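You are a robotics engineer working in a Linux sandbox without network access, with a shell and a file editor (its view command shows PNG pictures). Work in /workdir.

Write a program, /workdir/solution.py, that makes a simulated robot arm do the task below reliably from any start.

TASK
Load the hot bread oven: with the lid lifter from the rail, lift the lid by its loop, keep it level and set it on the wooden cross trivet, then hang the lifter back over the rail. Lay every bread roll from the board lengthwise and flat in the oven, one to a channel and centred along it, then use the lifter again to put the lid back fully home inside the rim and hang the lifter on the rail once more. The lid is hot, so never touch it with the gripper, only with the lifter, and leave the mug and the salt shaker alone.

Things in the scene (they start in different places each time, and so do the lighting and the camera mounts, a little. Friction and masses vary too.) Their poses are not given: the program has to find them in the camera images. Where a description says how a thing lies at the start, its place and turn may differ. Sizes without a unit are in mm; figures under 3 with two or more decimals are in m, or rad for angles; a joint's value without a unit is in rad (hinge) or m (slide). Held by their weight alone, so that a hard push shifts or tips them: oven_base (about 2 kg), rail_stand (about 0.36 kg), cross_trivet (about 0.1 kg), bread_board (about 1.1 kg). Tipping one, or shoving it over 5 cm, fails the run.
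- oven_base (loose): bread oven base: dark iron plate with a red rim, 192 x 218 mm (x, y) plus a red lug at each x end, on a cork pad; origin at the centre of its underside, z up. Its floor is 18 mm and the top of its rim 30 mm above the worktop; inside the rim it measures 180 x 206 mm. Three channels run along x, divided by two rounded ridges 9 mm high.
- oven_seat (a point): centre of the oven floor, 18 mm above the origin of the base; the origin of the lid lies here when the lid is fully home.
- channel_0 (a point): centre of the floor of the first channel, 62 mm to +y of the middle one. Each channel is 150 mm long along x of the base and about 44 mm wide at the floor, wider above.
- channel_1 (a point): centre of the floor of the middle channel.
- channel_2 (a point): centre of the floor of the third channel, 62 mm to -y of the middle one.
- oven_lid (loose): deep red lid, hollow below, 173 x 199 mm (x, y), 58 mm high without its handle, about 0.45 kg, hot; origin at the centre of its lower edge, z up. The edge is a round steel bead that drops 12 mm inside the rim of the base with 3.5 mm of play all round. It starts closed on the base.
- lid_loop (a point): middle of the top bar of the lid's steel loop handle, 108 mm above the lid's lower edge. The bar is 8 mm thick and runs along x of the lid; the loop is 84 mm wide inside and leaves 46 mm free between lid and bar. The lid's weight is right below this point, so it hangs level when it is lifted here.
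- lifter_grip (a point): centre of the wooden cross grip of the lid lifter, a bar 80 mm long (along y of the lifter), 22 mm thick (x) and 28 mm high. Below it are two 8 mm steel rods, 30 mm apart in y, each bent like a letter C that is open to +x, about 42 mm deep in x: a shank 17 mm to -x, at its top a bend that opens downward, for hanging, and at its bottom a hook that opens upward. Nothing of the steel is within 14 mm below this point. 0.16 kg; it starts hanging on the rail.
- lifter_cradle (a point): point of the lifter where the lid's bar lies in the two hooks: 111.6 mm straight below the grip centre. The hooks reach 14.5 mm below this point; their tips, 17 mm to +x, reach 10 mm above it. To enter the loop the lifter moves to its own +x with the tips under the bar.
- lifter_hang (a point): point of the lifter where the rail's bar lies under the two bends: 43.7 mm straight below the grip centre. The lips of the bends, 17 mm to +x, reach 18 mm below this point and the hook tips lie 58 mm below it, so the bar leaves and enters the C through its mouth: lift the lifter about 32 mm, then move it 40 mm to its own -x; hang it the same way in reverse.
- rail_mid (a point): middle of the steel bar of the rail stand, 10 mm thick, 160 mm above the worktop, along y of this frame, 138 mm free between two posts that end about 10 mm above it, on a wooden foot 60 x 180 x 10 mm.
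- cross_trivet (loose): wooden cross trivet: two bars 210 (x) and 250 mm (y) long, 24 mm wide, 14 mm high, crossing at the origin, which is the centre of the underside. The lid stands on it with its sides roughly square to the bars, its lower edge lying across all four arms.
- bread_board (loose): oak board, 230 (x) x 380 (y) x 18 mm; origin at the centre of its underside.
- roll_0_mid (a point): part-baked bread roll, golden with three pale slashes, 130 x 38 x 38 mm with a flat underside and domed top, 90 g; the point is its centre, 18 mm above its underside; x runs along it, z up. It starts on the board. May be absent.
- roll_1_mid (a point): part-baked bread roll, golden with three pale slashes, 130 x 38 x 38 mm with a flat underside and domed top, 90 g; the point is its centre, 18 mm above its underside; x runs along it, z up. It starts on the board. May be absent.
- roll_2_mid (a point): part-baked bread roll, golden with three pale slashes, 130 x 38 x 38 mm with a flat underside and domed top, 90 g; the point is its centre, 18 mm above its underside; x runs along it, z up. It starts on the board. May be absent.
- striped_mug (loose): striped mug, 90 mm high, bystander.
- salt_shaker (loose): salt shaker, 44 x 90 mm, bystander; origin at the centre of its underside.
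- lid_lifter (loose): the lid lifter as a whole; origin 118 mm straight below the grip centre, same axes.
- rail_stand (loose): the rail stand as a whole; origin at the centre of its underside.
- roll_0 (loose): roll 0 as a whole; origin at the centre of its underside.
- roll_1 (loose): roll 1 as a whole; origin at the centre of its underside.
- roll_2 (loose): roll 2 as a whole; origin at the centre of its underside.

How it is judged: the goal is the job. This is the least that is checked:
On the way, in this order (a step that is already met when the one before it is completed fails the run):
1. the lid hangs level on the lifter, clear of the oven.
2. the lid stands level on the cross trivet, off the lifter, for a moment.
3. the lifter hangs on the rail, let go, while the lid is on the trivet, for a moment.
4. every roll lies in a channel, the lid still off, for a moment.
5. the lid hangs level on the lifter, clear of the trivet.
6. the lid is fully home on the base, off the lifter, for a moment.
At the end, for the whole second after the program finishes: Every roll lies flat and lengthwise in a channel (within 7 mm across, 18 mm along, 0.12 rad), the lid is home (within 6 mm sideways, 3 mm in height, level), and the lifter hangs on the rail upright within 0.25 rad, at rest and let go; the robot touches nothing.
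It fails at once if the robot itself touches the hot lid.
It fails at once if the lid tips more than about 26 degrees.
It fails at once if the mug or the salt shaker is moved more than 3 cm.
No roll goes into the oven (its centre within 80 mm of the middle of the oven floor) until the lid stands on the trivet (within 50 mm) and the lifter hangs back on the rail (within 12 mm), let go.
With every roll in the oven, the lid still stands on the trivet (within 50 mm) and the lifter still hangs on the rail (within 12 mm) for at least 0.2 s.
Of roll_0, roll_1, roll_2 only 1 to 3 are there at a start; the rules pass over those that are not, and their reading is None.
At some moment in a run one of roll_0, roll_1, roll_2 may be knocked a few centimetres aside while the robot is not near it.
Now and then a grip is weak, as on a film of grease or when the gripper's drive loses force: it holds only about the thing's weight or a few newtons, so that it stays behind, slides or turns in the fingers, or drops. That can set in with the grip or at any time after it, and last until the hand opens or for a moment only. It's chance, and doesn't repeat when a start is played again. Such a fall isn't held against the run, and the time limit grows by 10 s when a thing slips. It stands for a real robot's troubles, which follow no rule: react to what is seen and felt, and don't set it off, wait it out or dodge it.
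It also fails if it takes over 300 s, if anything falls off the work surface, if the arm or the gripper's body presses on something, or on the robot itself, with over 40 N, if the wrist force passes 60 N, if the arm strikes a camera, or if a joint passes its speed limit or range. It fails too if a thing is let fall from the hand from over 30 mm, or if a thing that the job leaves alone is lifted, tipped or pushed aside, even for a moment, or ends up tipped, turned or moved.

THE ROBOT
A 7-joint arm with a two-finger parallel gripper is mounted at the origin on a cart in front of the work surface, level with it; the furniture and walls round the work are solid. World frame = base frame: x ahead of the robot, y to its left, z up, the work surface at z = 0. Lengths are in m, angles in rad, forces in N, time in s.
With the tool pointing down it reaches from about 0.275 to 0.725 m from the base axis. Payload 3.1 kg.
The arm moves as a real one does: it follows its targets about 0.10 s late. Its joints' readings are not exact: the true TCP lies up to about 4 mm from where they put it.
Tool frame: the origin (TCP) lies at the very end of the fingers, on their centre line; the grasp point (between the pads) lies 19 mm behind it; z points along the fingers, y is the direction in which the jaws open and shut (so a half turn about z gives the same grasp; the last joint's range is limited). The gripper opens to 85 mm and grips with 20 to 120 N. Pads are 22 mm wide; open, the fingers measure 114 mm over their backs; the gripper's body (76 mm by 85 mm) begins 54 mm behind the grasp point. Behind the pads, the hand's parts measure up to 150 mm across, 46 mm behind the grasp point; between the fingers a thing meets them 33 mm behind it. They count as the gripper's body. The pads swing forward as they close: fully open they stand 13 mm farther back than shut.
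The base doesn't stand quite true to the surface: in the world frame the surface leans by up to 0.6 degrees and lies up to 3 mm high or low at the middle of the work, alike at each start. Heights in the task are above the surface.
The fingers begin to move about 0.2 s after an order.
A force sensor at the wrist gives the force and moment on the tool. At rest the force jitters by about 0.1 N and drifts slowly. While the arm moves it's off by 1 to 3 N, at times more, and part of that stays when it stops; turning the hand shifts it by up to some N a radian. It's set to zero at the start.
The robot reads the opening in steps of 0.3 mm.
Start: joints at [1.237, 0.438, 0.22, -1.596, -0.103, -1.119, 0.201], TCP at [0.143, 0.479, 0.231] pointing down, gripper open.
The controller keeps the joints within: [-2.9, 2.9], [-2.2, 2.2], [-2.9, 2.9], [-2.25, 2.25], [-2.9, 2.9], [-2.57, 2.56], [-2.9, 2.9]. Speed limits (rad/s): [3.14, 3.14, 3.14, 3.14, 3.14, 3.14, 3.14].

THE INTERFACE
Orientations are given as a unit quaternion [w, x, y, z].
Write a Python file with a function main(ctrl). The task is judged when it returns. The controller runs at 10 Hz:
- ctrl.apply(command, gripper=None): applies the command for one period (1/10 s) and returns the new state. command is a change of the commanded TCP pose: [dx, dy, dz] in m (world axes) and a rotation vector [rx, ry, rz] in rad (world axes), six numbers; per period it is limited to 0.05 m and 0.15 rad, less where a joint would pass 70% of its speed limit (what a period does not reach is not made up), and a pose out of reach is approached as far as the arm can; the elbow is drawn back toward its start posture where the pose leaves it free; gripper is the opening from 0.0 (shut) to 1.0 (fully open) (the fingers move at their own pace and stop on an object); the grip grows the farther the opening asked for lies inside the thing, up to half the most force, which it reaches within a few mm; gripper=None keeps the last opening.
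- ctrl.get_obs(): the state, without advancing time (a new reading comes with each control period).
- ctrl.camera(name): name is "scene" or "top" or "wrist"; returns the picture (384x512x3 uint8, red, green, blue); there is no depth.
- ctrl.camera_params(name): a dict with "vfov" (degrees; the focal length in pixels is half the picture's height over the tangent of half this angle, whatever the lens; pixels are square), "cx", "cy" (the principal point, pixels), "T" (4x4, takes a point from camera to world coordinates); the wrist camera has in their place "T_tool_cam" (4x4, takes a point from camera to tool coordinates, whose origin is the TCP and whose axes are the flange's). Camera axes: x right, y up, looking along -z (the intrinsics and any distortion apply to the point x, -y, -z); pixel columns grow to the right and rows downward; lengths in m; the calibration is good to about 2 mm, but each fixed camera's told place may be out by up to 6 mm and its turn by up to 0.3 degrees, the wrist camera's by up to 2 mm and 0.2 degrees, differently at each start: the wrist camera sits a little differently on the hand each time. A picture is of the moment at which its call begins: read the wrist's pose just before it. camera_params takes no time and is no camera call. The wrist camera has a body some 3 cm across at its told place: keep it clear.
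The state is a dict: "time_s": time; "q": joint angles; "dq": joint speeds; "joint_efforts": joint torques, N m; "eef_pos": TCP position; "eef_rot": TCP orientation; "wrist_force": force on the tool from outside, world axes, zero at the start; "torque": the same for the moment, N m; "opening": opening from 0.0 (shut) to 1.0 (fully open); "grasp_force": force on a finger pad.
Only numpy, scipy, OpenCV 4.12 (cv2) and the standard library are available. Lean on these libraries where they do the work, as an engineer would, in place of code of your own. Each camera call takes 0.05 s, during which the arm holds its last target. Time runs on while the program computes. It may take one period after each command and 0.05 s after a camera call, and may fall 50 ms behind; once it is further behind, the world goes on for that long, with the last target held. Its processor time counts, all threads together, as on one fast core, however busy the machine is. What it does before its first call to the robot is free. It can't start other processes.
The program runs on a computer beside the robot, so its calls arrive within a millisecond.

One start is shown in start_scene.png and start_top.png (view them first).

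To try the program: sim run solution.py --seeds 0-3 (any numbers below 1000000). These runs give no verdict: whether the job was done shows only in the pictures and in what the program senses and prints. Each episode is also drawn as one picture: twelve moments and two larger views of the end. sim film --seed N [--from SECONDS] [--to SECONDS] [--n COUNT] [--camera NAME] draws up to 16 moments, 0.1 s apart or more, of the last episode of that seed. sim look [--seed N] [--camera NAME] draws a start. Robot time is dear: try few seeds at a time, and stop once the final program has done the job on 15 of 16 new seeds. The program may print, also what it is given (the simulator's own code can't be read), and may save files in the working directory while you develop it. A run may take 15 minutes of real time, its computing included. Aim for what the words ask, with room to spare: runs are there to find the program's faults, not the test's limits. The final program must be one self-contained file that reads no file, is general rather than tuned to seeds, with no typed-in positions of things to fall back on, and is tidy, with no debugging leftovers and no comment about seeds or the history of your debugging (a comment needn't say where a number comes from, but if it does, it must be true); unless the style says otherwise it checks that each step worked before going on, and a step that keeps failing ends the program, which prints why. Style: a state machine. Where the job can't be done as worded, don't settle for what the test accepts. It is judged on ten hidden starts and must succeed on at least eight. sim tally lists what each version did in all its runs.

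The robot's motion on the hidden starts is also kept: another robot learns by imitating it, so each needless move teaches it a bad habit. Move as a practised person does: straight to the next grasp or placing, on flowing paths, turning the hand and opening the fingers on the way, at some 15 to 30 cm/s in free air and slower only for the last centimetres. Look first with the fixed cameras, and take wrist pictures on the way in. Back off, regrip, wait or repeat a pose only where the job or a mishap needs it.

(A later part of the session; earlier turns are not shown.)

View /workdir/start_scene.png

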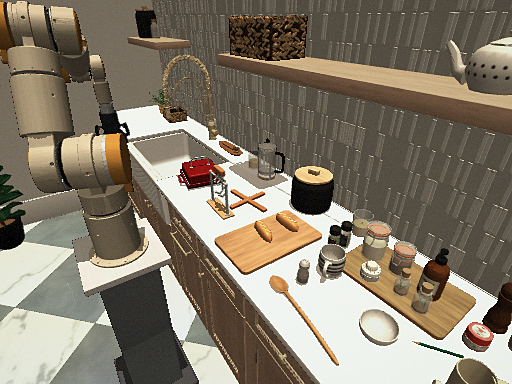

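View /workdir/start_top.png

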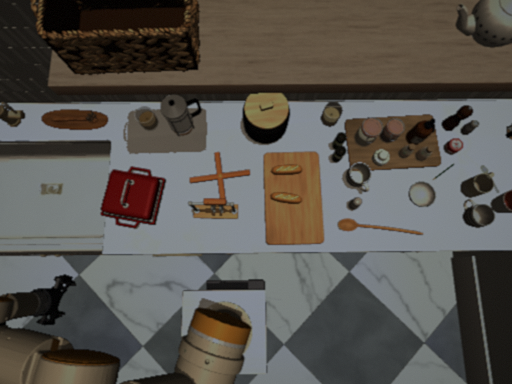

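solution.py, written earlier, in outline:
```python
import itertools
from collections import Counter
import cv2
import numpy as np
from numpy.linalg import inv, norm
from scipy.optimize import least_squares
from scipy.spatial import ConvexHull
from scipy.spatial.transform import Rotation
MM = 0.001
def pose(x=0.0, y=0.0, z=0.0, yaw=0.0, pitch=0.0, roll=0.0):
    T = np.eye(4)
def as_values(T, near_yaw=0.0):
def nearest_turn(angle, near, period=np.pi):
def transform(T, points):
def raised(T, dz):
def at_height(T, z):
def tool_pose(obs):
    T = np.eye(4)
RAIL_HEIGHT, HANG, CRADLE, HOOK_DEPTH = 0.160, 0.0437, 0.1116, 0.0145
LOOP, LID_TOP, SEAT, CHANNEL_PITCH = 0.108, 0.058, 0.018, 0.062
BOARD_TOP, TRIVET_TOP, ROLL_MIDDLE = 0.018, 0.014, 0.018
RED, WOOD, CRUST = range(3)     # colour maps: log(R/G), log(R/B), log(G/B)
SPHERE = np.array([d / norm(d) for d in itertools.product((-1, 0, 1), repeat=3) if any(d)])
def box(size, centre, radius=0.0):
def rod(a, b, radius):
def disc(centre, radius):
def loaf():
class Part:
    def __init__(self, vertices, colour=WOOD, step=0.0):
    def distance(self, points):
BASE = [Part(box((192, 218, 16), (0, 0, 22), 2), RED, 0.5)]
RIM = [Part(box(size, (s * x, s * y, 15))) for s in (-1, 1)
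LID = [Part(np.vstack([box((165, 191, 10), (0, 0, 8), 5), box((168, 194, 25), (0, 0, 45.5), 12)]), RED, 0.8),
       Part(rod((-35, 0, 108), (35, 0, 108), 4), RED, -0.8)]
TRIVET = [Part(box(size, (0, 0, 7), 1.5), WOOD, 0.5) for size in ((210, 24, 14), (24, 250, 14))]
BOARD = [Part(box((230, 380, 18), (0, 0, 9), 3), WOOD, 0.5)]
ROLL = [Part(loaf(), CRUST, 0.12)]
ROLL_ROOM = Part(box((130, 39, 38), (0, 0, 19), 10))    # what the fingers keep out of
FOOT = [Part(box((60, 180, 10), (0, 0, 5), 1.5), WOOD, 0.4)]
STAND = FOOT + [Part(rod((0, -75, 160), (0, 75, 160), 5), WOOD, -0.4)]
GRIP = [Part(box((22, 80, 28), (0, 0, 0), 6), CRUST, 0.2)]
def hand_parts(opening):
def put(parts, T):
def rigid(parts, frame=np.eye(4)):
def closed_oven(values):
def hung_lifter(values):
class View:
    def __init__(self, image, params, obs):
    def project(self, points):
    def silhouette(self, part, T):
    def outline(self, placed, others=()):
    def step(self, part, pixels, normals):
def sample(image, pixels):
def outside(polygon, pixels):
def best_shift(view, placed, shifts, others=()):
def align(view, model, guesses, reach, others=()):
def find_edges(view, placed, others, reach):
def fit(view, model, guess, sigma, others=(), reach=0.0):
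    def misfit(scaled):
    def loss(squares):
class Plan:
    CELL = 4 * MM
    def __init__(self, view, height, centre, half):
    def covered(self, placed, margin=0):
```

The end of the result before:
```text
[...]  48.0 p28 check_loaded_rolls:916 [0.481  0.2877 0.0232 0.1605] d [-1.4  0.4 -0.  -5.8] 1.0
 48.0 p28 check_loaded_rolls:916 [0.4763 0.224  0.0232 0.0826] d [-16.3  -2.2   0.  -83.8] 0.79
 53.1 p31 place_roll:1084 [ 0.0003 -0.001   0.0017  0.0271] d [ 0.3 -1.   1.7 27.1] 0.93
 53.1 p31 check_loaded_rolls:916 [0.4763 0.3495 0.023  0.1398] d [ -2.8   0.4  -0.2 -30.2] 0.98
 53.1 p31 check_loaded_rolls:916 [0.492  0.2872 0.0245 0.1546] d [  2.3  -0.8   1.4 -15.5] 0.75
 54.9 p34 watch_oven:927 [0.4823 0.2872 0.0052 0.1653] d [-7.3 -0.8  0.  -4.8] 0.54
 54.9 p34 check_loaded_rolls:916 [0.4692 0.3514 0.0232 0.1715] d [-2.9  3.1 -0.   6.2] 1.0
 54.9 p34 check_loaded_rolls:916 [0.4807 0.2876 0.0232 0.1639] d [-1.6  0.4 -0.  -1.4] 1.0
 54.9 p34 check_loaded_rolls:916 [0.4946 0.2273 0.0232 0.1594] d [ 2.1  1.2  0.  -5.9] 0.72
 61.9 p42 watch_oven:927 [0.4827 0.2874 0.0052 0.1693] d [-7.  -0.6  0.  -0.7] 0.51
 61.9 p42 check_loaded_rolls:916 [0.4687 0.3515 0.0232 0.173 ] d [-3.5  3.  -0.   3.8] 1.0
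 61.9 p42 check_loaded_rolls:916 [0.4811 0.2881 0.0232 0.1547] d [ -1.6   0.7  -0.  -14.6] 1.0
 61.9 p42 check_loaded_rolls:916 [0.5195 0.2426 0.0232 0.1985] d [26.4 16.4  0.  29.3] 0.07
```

```bash
cd /workdir && python3 show.py r_72164 f 30 35;  python3 show.py r_72164 l 30.5 35 | cut -c1-110; python3 show.py r_48010 l 51.2 53.6 | cut -c1-110; python3 - <<'EOF'
import pickle,cv2,numpy as np,glob
ims=[]
for k in ('05457','76951','48010'):
    d=pickle.load(open(f'd/r_{k}.pkl','rb')); T=[p for p in d['pics'] if p[0]=='top']
    ims+=[cv2.convertScaleAbs(p[2][...,::-1],alpha=1.4) for p in T[-3:-1]]
d=pickle.load(open(glob.glob('d/s[0-9]*.pkl')[0],'rb')); print(d.keys()); print(np.round(d['scene_p']['T'],2),d['scene_p']['vfov'],np.round(d['top_p']['T'],2),d['top_p']['vfov'])
ims+=[cv2.convertScaleAbs(pickle.load(open(f,'rb'))['scene'][...,::-1],alpha=1.4) for f in glob.glob('d/s[0-9]*.pkl')[:2]]
cv2.imwrite('d/a.png',np.vstack([np.hstack(ims[:4]),np.hstack(ims[4:])]))
EOF
```

View /workdir/d/a.png

```text
 31.2 p21 see_roll:951 [ 0.4712 -0.285   0.0258 -0.0888] d [1.7 4.6 7.9 2.1] 0.94
 31.6 p22 see_roll:951 [ 0.471  -0.2875  0.0218 -0.0894] d [-0.2 -2.5  3.9 -0.6] 0.92
 34.8 p23 place_roll:1084 [-0.0024 -0.0032  0.0023  0.0008] d [-2.4 -3.2  2.3  0.8] 0.97
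30.52 [ 485.2  -84.5  268.4 1144.   -76.4   -2.3] [0.8 0.2 1.2] [-0.08 -0.02  0.  ] 56.1 0.0
30.62 [ 481.8 -105.3  266.9 1012.9  -67.9    3.2] [-0.   0.6  1.7] [-0.09  0.06  0.  ] 56.1 0.0
30.73 [ 480.2 -125.1  261.4  884.9  -62.1    5.6] [1.4 0.5 0.9] [-0.07 -0.   -0.01] 49.9 0.0
30.82 [ 479.1 -144.8  252.2  763.3  -54.7    5.8] [ 0.8 -0.8  1.6] [-0.07  0.01 -0.01] 49.9 0.0
30.93 [ 478.  -163.8  239.1  647.2  -47.3    5.8] [-0.9 -0.3  1. ] [-0.06  0.01  0.01] 49.9 0.0
31.02 [ 476.9 -181.8  222.   536.3  -40.1    6.1] [ 0.8 -0.9  1.1] [-0.04  0.02 -0.  ] 49.9 0.0
31.12 [ 475.8 -199.1  201.8  429.6  -32.9    6.6] [-0.5 -0.2  0.9] [-0.03  0.01  0.01] 49.9 0.0
31.23 [ 474.3 -215.9  180.1  324.6  -24.9    7.7] [ 0.4 -1.9 -0.2] [-0.03  0.01 -0.01] 49.9 0.0
   -> pick_roll 1038 [ 0.4712 -0.285   0.0739 -0.0888  0.      0.    ]
31.38 [ 471.5 -234.7  155.6  209.9  -13.5    9.1] [ 0.3 -0.1  1.2] [ 0.06  0.05 -0.01] 49.9 0.0
31.48 [ 473.3 -248.4  139.2  127.3  -13.     5.5] [ 1.5 -0.  -0.6] [-0.04 -0.05 -0.03] 49.9 0.0
31.57 [ 471.2 -261.8  120.    48.3   -5.     5.5] [-0.1 -1.3 -1. ] [-0.09 -0.02  0.  ] 49.9 0.0
   -> pick_roll 1042 [ 0.471  -0.2875  0.0289 -0.0894  0.      0.    ]
31.73 [ 469.7 -271.9  101.6  -19.6    1.6    6.7] [ 0.1  0.1 -0.4] [ 0.    0.03 -0.01] 49.9 0.0
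31.82 [ 472.5 -278.8   92.6  -54.9   -4.4    2.8] [0.9 0.1 0.3] [-0.05 -0.07 -0.01] 49.9 0.0
31.93 [ 471.3 -283.8   81.3  -78.3   -1.8    1.4] [ 0.7 -0.1 -0.4] [-0.02 -0.   -0.02] 49.9 0.0
32.02 [ 472.3 -287.9   73.3  -88.6   -4.7   -2.7] [ 0.9 -0.7  0.6] [-0.08 -0.04 -0.01] 49.9 0.0
32.12 [ 472.4 -288.2   65.   -89.9   -4.9   -3.3] [ 0.4 -0.6 -0.3] [-0.03 -0.03 -0.01] 49.9 0.0
32.23 [ 471.9 -286.6   55.5  -88.4   -2.8   -1. ] [0.9 0.4 0. ] [ 0.   -0.03 -0.03] 49.9 0.0
32.33 [ 471.3 -286.5   46.8  -88.2   -1.4   -0.2] [1.1 0.3 0.1] [-0.04 -0.03 -0.02] 49.9 0.0
32.42 [ 470.9 -286.8   39.8  -88.5   -0.6    0.2] [ 0.3 -0.  -0.3] [-0.01 -0.01 -0.01] 49.9 0.0
32.52 [ 470.8 -287.    34.7  -88.6   -0.4    0.4] [ 0.3 -0.4 -0.1] [-0.02 -0.04 -0.01] 49.9 0.0
32.62 [ 470.8 -287.2   31.4  -88.7   -0.4    0.4] [ 0.5 -0.5 -0.1] [-0.04 -0.03 -0.01] 49.9 0.0
32.73 [ 470.9 -287.3   29.8  -88.7   -0.4    0.3] [ 0.8 -0.4 -0.4] [-0.02 -0.04  0.01] 49.9 0.0
32.83 [ 471.  -287.4   29.3  -88.8   -0.6    0. ] [ 0.5 -0.7 -0.1] [-0.04 -0.03 -0.02] 49.9 0.0
32.92 [ 470.8 -287.2   28.7  -89.     0.3    0.6] [0.8 1.3 1.1] [-0.02 -0.04 -0.03] 36.9 1.8
33.02 [ 471.4 -287.3   28.9  -88.4   -0.5    0.1] [ 1.1  3.3 15.5] [ 0.84 -0.17  0.05] 35.7 62.5
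   -> lift_roll 1057 [ 0.471  -0.2875  0.0449 -0.0894  0.      0.    ]
33.12 [ 471.4 -287.3   28.9  -88.4    0.1    0.1] [-0.7  5.1 24. ] [1.19 0.21 0.03] 35.7 63.1
33.23 [ 471.4 -287.3   28.9  -88.3    0.5    0.2] [-1.4  5.6 29.1] [1.36 0.39 0.01] 35.7 64.0
   -> place_roll 1080 [ 0.4492 -0.2834  0.0389 -0.0867  0.      0.    ]
   -> place_roll 1080 [ 0.4492 -0.2834  0.0289 -0.0867  0.      0.    ]
33.33 [ 471.4 -287.3   29.   -88.3   -0.4    0.5] [ 1.9 -0.5  3.8] [-0.03 -0.25  0.02] 35.7 61.0
33.42 [ 469.9 -286.6   30.   -88.8    0.5    1.8] [ 0.7 -1.1 -1.4] [-0.04 -0.09 -0.  ] 35.7 60.3
33.52 [ 467.  -286.4   34.   -89.5    1.     1.2] [ 0.4 -0.6 -0.8] [-0.04 -0.06 -0.  ] 35.7 60.3
33.62 [ 463.1 -286.    38.2  -90.4    1.5    0.1] [ 1.1 -0.8 -0.2] [-0.06 -0.05 -0.02] 35.7 60.3
33.73 [ 458.4 -284.9   40.3  -87.9    3.8    0.4] [ 0.3 -0.3 -0.4] [-0.03 -0.02 -0.02] 35.7 60.3
33.83 [ 455.9 -284.2   40.1  -85.7    0.6   -0.1] [ 0.5 -0.7 -0.6] [-0.04 -0.05 -0.01] 35.7 60.3
33.92 [ 453.  -283.    38.   -84.6   -0.3    0.8] [ 0.4 -0.9 -1. ] [-0.04 -0.03 -0.01] 35.7 60.3
34.02 [ 450.8 -282.8   36.   -85.6   -1.1    0.8] [ 0.1 -0.3 -0.3] [-0.02 -0.   -0.02] 35.7 60.3
34.12 [ 450.8 -283.6   35.4  -86.9   -4.2   -0.2] [ 0.6  0.1 -0.8] [-0.01 -0.03 -0.03] 35.7 60.3
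34.23 [ 451.2 -285.    35.1  -86.5   -6.4   -3. ] [ 0.8 -0.5  0. ] [-0.04 -0.05 -0.01] 35.7 60.2
34.33 [ 449.8 -285.1   32.5  -87.5   -3.2   -2.8] [ 0.5 -0.2 -0.7] [-0.01 -0.04 -0.01] 35.7 60.2
34.42 [ 448.  -285.    29.9  -88.7    0.9   -2.2] [ 0.1 -0.3 -1.6] [-0.03 -0.02 -0.01] 35.7 60.2
   -> place_roll 1082 [ 0.4492 -0.2834  0.1189 -0.0867  0.      0.    ]
34.52 [ 447.5 -284.6   28.7  -88.7    2.5   -1.2] [ 0.3 -0.4 -0.3] [-0.03 -0.02 -0.01] 47.4 0.0
34.62 [ 448.8 -283.4   28.5  -87.1    1.3    0.6] [ 0.6 -0.5  0.2] [-0.04 -0.04  0.  ] 47.9 0.0
34.73 [ 447.6 -281.7   31.4  -86.2    5.7    3.7] [ 0.3 -0.  -1.2] [-0.02 -0.01 -0.02] 47.9 0.0
34.83 [ 447.1 -282.1   42.5  -86.     6.2    2.3] [ 1.1 -1.3 -0.8] [-0.04 -0.05  0.  ] 47.9 0.0
   -> travel 610 [ 0.4689 -0.1523  0.27    0.7278 -0.0498 -0.    ]
34.98 [ 447.3 -282.8   60.2  -82.9    3.9   -0.9] [ 1.1  0.3 -1.6] [-0.05 -0.07 -0.01] 47.9 0.0
51.24 [ 518.5 -362.5   41.3  115.    -0.7    0.9] [-0.  -0.2 -0.6] [-0.02 -0.01  0.03] 49.9 0.0
51.34 [ 518.3 -363.    36.2  114.2   -0.5    0.8] [-0.4 -0.3  0.1] [-0.01  0.    0.01] 49.9 0.0
51.44 [ 518.3 -363.3   33.   113.7   -0.5    0.7] [-0.2 -0.3 -0.2] [-0. -0. -0.] 49.9 0.0
51.54 [ 518.4 -363.4   31.3  113.4   -0.5    0.4] [-0.3 -0.4 -0.3] [-0.01 -0.02  0.01] 49.9 0.0
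51.64 [ 518.5 -363.6   30.8  113.2   -0.6    0.1] [-0.3 -0.5  0.3] [-0.01 -0.02  0.02] 49.9 0.0
51.74 [ 518.3 -363.3   30.2  113.     0.2    0.8] [-0.6  0.3  1.2] [-0.15 -0.05  0.01] 36.9 1.5
51.84 [ 519.  -363.9   30.4  113.2   -0.8   -0.6] [ 0.8  0.3 10.6] [0.51 0.02 0.01] 35.7 61.9
   -> lift_roll 1057 [ 0.5185 -0.3637  0.0464  0.1127  0.      0.    ]
51.94 [ 519.  -363.9   30.4  113.2   -0.5   -0.5] [-0.4  2.1 17.5] [0.71 0.06 0.03] 35.7 62.8
52.04 [ 519.  -363.9   30.4  113.2   -0.1   -0.3] [-2.   3.3 24.5] [1.02 0.39 0.01] 35.7 63.6
   -> place_roll 1080 [ 0.5355 -0.3627  0.0404  0.1161  0.      0.    ]
   -> place_roll 1080 [ 0.5355 -0.3627  0.0304  0.1161  0.      0.    ]
52.14 [ 519.  -363.9   30.4  113.1   -0.7   -0. ] [-1.5 -0.3  7.6] [0.14 0.24 0.04] 35.7 61.6
52.24 [ 518.7 -362.9   31.   112.6    0.8    2.6] [-0.3 -0.4 -1.1] [-0.04 -0.01  0.01] 35.7 60.5
52.34 [ 518.3 -361.1   33.6  114.2    5.6    5.4] [-1.3 -0.  -1.2] [ 0.02  0.05 -0.  ] 35.7 60.5
52.44 [ 522.4 -361.8   38.1  114.9    3.1    2.7] [-0.8 -0.3 -1.5] [-0.   -0.02  0.  ] 35.7 60.5
52.54 [ 527.6 -363.3   41.8  114.9   -1.1   -1.1] [ 0.1 -1.  -1.3] [-0.03 -0.04  0.01] 35.7 60.5
52.64 [ 532.1 -364.3   44.7  115.2   -4.7   -4.5] [-0.8 -0.4 -1.1] [ 0.01 -0.02  0.01] 35.7 60.5
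52.74 [ 535.8 -365.1   44.7  115.5   -7.1   -7. ] [-0.4 -0.8 -0.4] [-0.03 -0.06  0.01] 35.7 60.5
52.84 [ 536.  -363.6   39.6  116.1   -3.1   -2.9] [ 0.1  0.2 -0.8] [-0.01 -0.04  0.01] 35.7 60.5
52.94 [ 534.8 -362.2   35.   116.4    1.8    1.2] [-0.6 -0.1 -1.5] [ 0.02 -0.02  0.01] 35.7 60.5
53.04 [ 534.  -362.6   33.   115.4    4.2    2. ] [-0.6 -0.9 -1.3] [-0.02 -0.02  0.01] 35.7 60.5
53.14 [ 535.2 -363.5   32.2  114.8    1.1    0.1] [-0.2 -0.2 -0.7] [-0.02 -0.03  0.02] 35.7 60.5
53.24 [ 536.5 -363.9   31.8  114.9   -1.8   -1.5] [ 0.1 -0.6 -1.2] [-0.03 -0.04  0.01] 35.7 60.5
   -> place_roll 1082 [ 0.5355 -0.3627  0.1204  0.1161  0.      0.    ]
53.34 [ 535.9 -363.1   30.8  115.7   -0.8   -0.5] [ 0.  -0.4 -0.8] [-0.01 -0.01  0.  ] 47.4 0.0
53.44 [ 535.3 -362.    30.   116.4    0.4    1.8] [-0.6 -0.2 -0.5] [-0.02 -0.    0.01] 47.9 0.0
53.54 [ 534.4 -360.8   32.1  116.8    2.5    4.8] [-0.8  0.1 -2.7] [0.01 0.   0.01] 47.9 0.0
dict_keys(['obs', 'scene', 'scene_p', 'top', 'top_p', 'wrist', 'wrist_p'])
[[ 0.84  0.28 -0.46 -0.06]
 [-0.54  0.43 -0.72 -1.06]
 [-0.    0.86  0.52  0.79]
 [ 0.    0.    0.    1.  ]] 64.06391640091876 [[-0.07  0.97 -0.21  0.25]
 [-1.   -0.07  0.   -0.13]
 [-0.01  0.21  0.98  1.42]
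 [ 0.    0.    0.    1.  ]] 56.565395101511974
```

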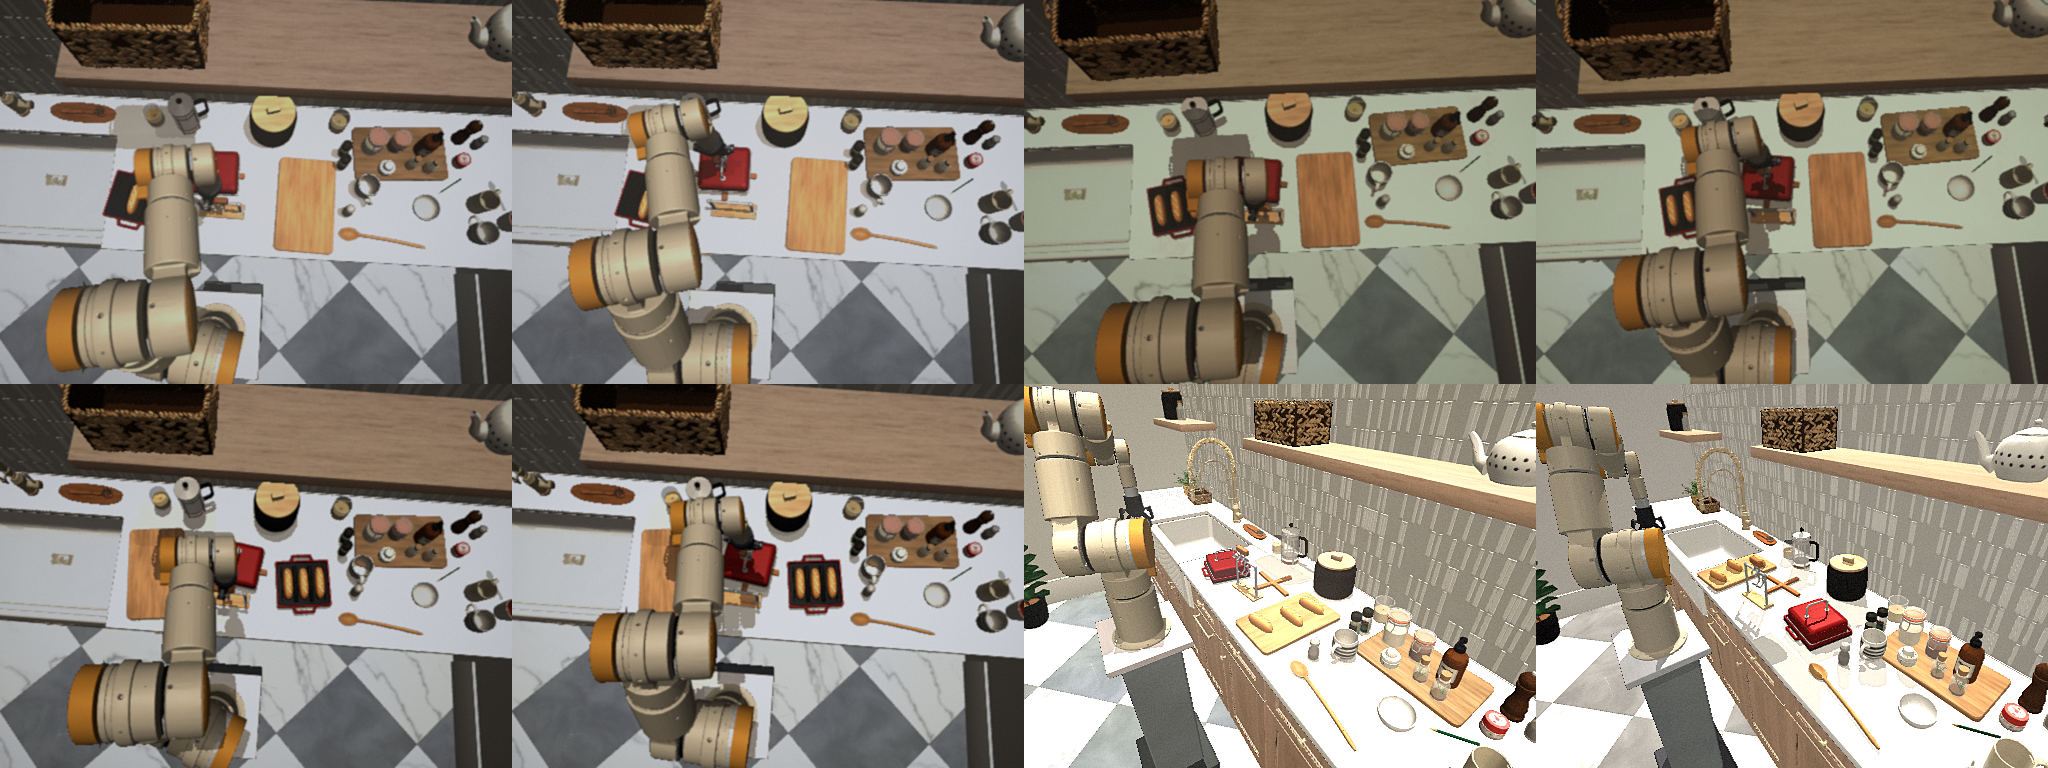

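```bash
cd /workdir && cat > t16.py <<'EOF'
from solution import *
import pickle,glob
np.set_printoptions(precision=0,suppress=True,linewidth=250)
for f in sorted(glob.glob('d/r_*.pkl')):
    d=pickle.load(open(f,'rb')); F=[n for n in d['notes'] if n[0]=='fit']
    C=[n for n in F if n[3]=='place_roll' and len(n[5])==4 and not n[5].any()]
    S=[n for n in F if n[3]=='see_standing_lid']
    if not C or not S or S[-1][1]<C[-1][1]: continue
    slots={round(c[7][0][3][1,3],2):c[7][0][3] for c in C}
    W=[p for p in d['pics'][C[-1][2]+1:] if p[0]=='wrist'][:9]
    V=[View(p[2],p[3],p[1]) for p in W]
    for y,slot in slots.items():
        out=[]; oth=[(ROLL[0],s) for s in slots.values() if s is not slot]
        for v in V:
            r=[]
            for sh in (0,.018,-.018):
                s2=slot@pose(x=sh); g,share=fit(v,rigid(ROLL),as_values(s2)[:4],(.01,.01,.001,.1),oth,reach=.026)
                r.append(as_values(inv(slot)@pose(*g))[0]*1e3 if share>.6 else np.nan)
            r=np.array(r)
            out.append('    .   ' if np.isnan(r).all() else ('%4.0f OK '%r[0] if np.ptp(r)<5 else '%4.0f ?? '%r[0]))
        print(f[4:9],'%5.2f'%y,*out)
EOF
python3 t16.py | sort -k2 -n
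```

```text
22364 -0.39     .        .        .        .       1 OK      .        .        .        .   
48010 -0.37     .        .        .        .        .        .     nan ??   nan ??   nan ?? 
48010 -0.36     .        .        .       4 ??     3 OK      .       3 OK     3 OK     4 OK 
03994 -0.33    5 OK      .        .       4 OK     2 OK     4 OK     4 OK     4 OK     4 OK 
18239 -0.33     .        .        .        .       3 OK     3 OK     3 OK     3 OK      .   
22364 -0.33     .        .        .      -0 ??      .       3 ??     1 OK     1 OK      .   
48010 -0.30    3 ??      .        .       3 OK     2 OK     3 OK     3 OK     3 OK     3 OK 
72164 -0.29     .        .        .        .        .        .        .        .        .   
72164 -0.28  nan ??      .        .        .        .        .        .        .        .   
18239 -0.27     .        .        .        .        .       4 OK     5 OK     4 OK      .   
22364 -0.27    1 OK      .        .       0 OK     1 OK     1 OK     1 OK     1 OK      .   
91999 -0.27     .        .        .        .        .       4 OK     4 OK     5 OK      .   
48010 -0.24    5 OK      .        .       3 OK     2 OK     3 OK     2 OK     2 OK     2 OK 
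92441 -0.24    2 OK      .        .        .       4 OK     3 OK     3 OK     3 OK     3 OK 
76951  0.23    1 OK      .        .       2 OK     1 OK     1 OK     2 OK     2 OK     2 OK 
25981  0.26    1 OK      .        .       3 OK     4 OK     3 ??     4 OK     3 OK      .   
41125  0.27    3 OK     8 OK      .       4 OK     5 OK      .       4 ??     4 ??      .   
71444  0.28    1 OK     1 OK      .        .       7 OK     5 OK     5 OK     5 OK     5 OK 
76951  0.29    0 OK      .        .       2 OK     3 OK      .       1 OK     2 OK      .   
60387  0.31   -0 OK      .        .       8 OK     7 OK     5 OK     6 OK     5 OK      .   
98446  0.31    1 OK      .        .       2 OK     2 OK     2 OK     3 OK     3 OK      .   
25981  0.32    1 OK      .        .       2 ??     2 OK     3 OK     3 OK     3 OK      .   
41125  0.34    3 OK      .        .       4 OK     3 OK     4 OK     3 OK     3 OK      .   
71444  0.35  nan ??      .        .      13 OK    10 ??      .       3 OK     3 OK     4 OK 
76951  0.35    2 ??      .        .        .        .        .        .        .        .   
05457  0.36   -2 OK      .        .      13 OK     7 OK   -16 OK   -16 ??   -15 OK   -16 OK 
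20927  0.36    0 OK      .        .       4 OK     3 ??      .       3 OK     4 OK     4 OK 
98446  0.38     .        .        .        .        .        .        .        .        .   
71444  0.41   -3 OK      .        .        .        .        .        .        .        .   
20927  0.42     .        .        .        .        .        .        .        .        .
```

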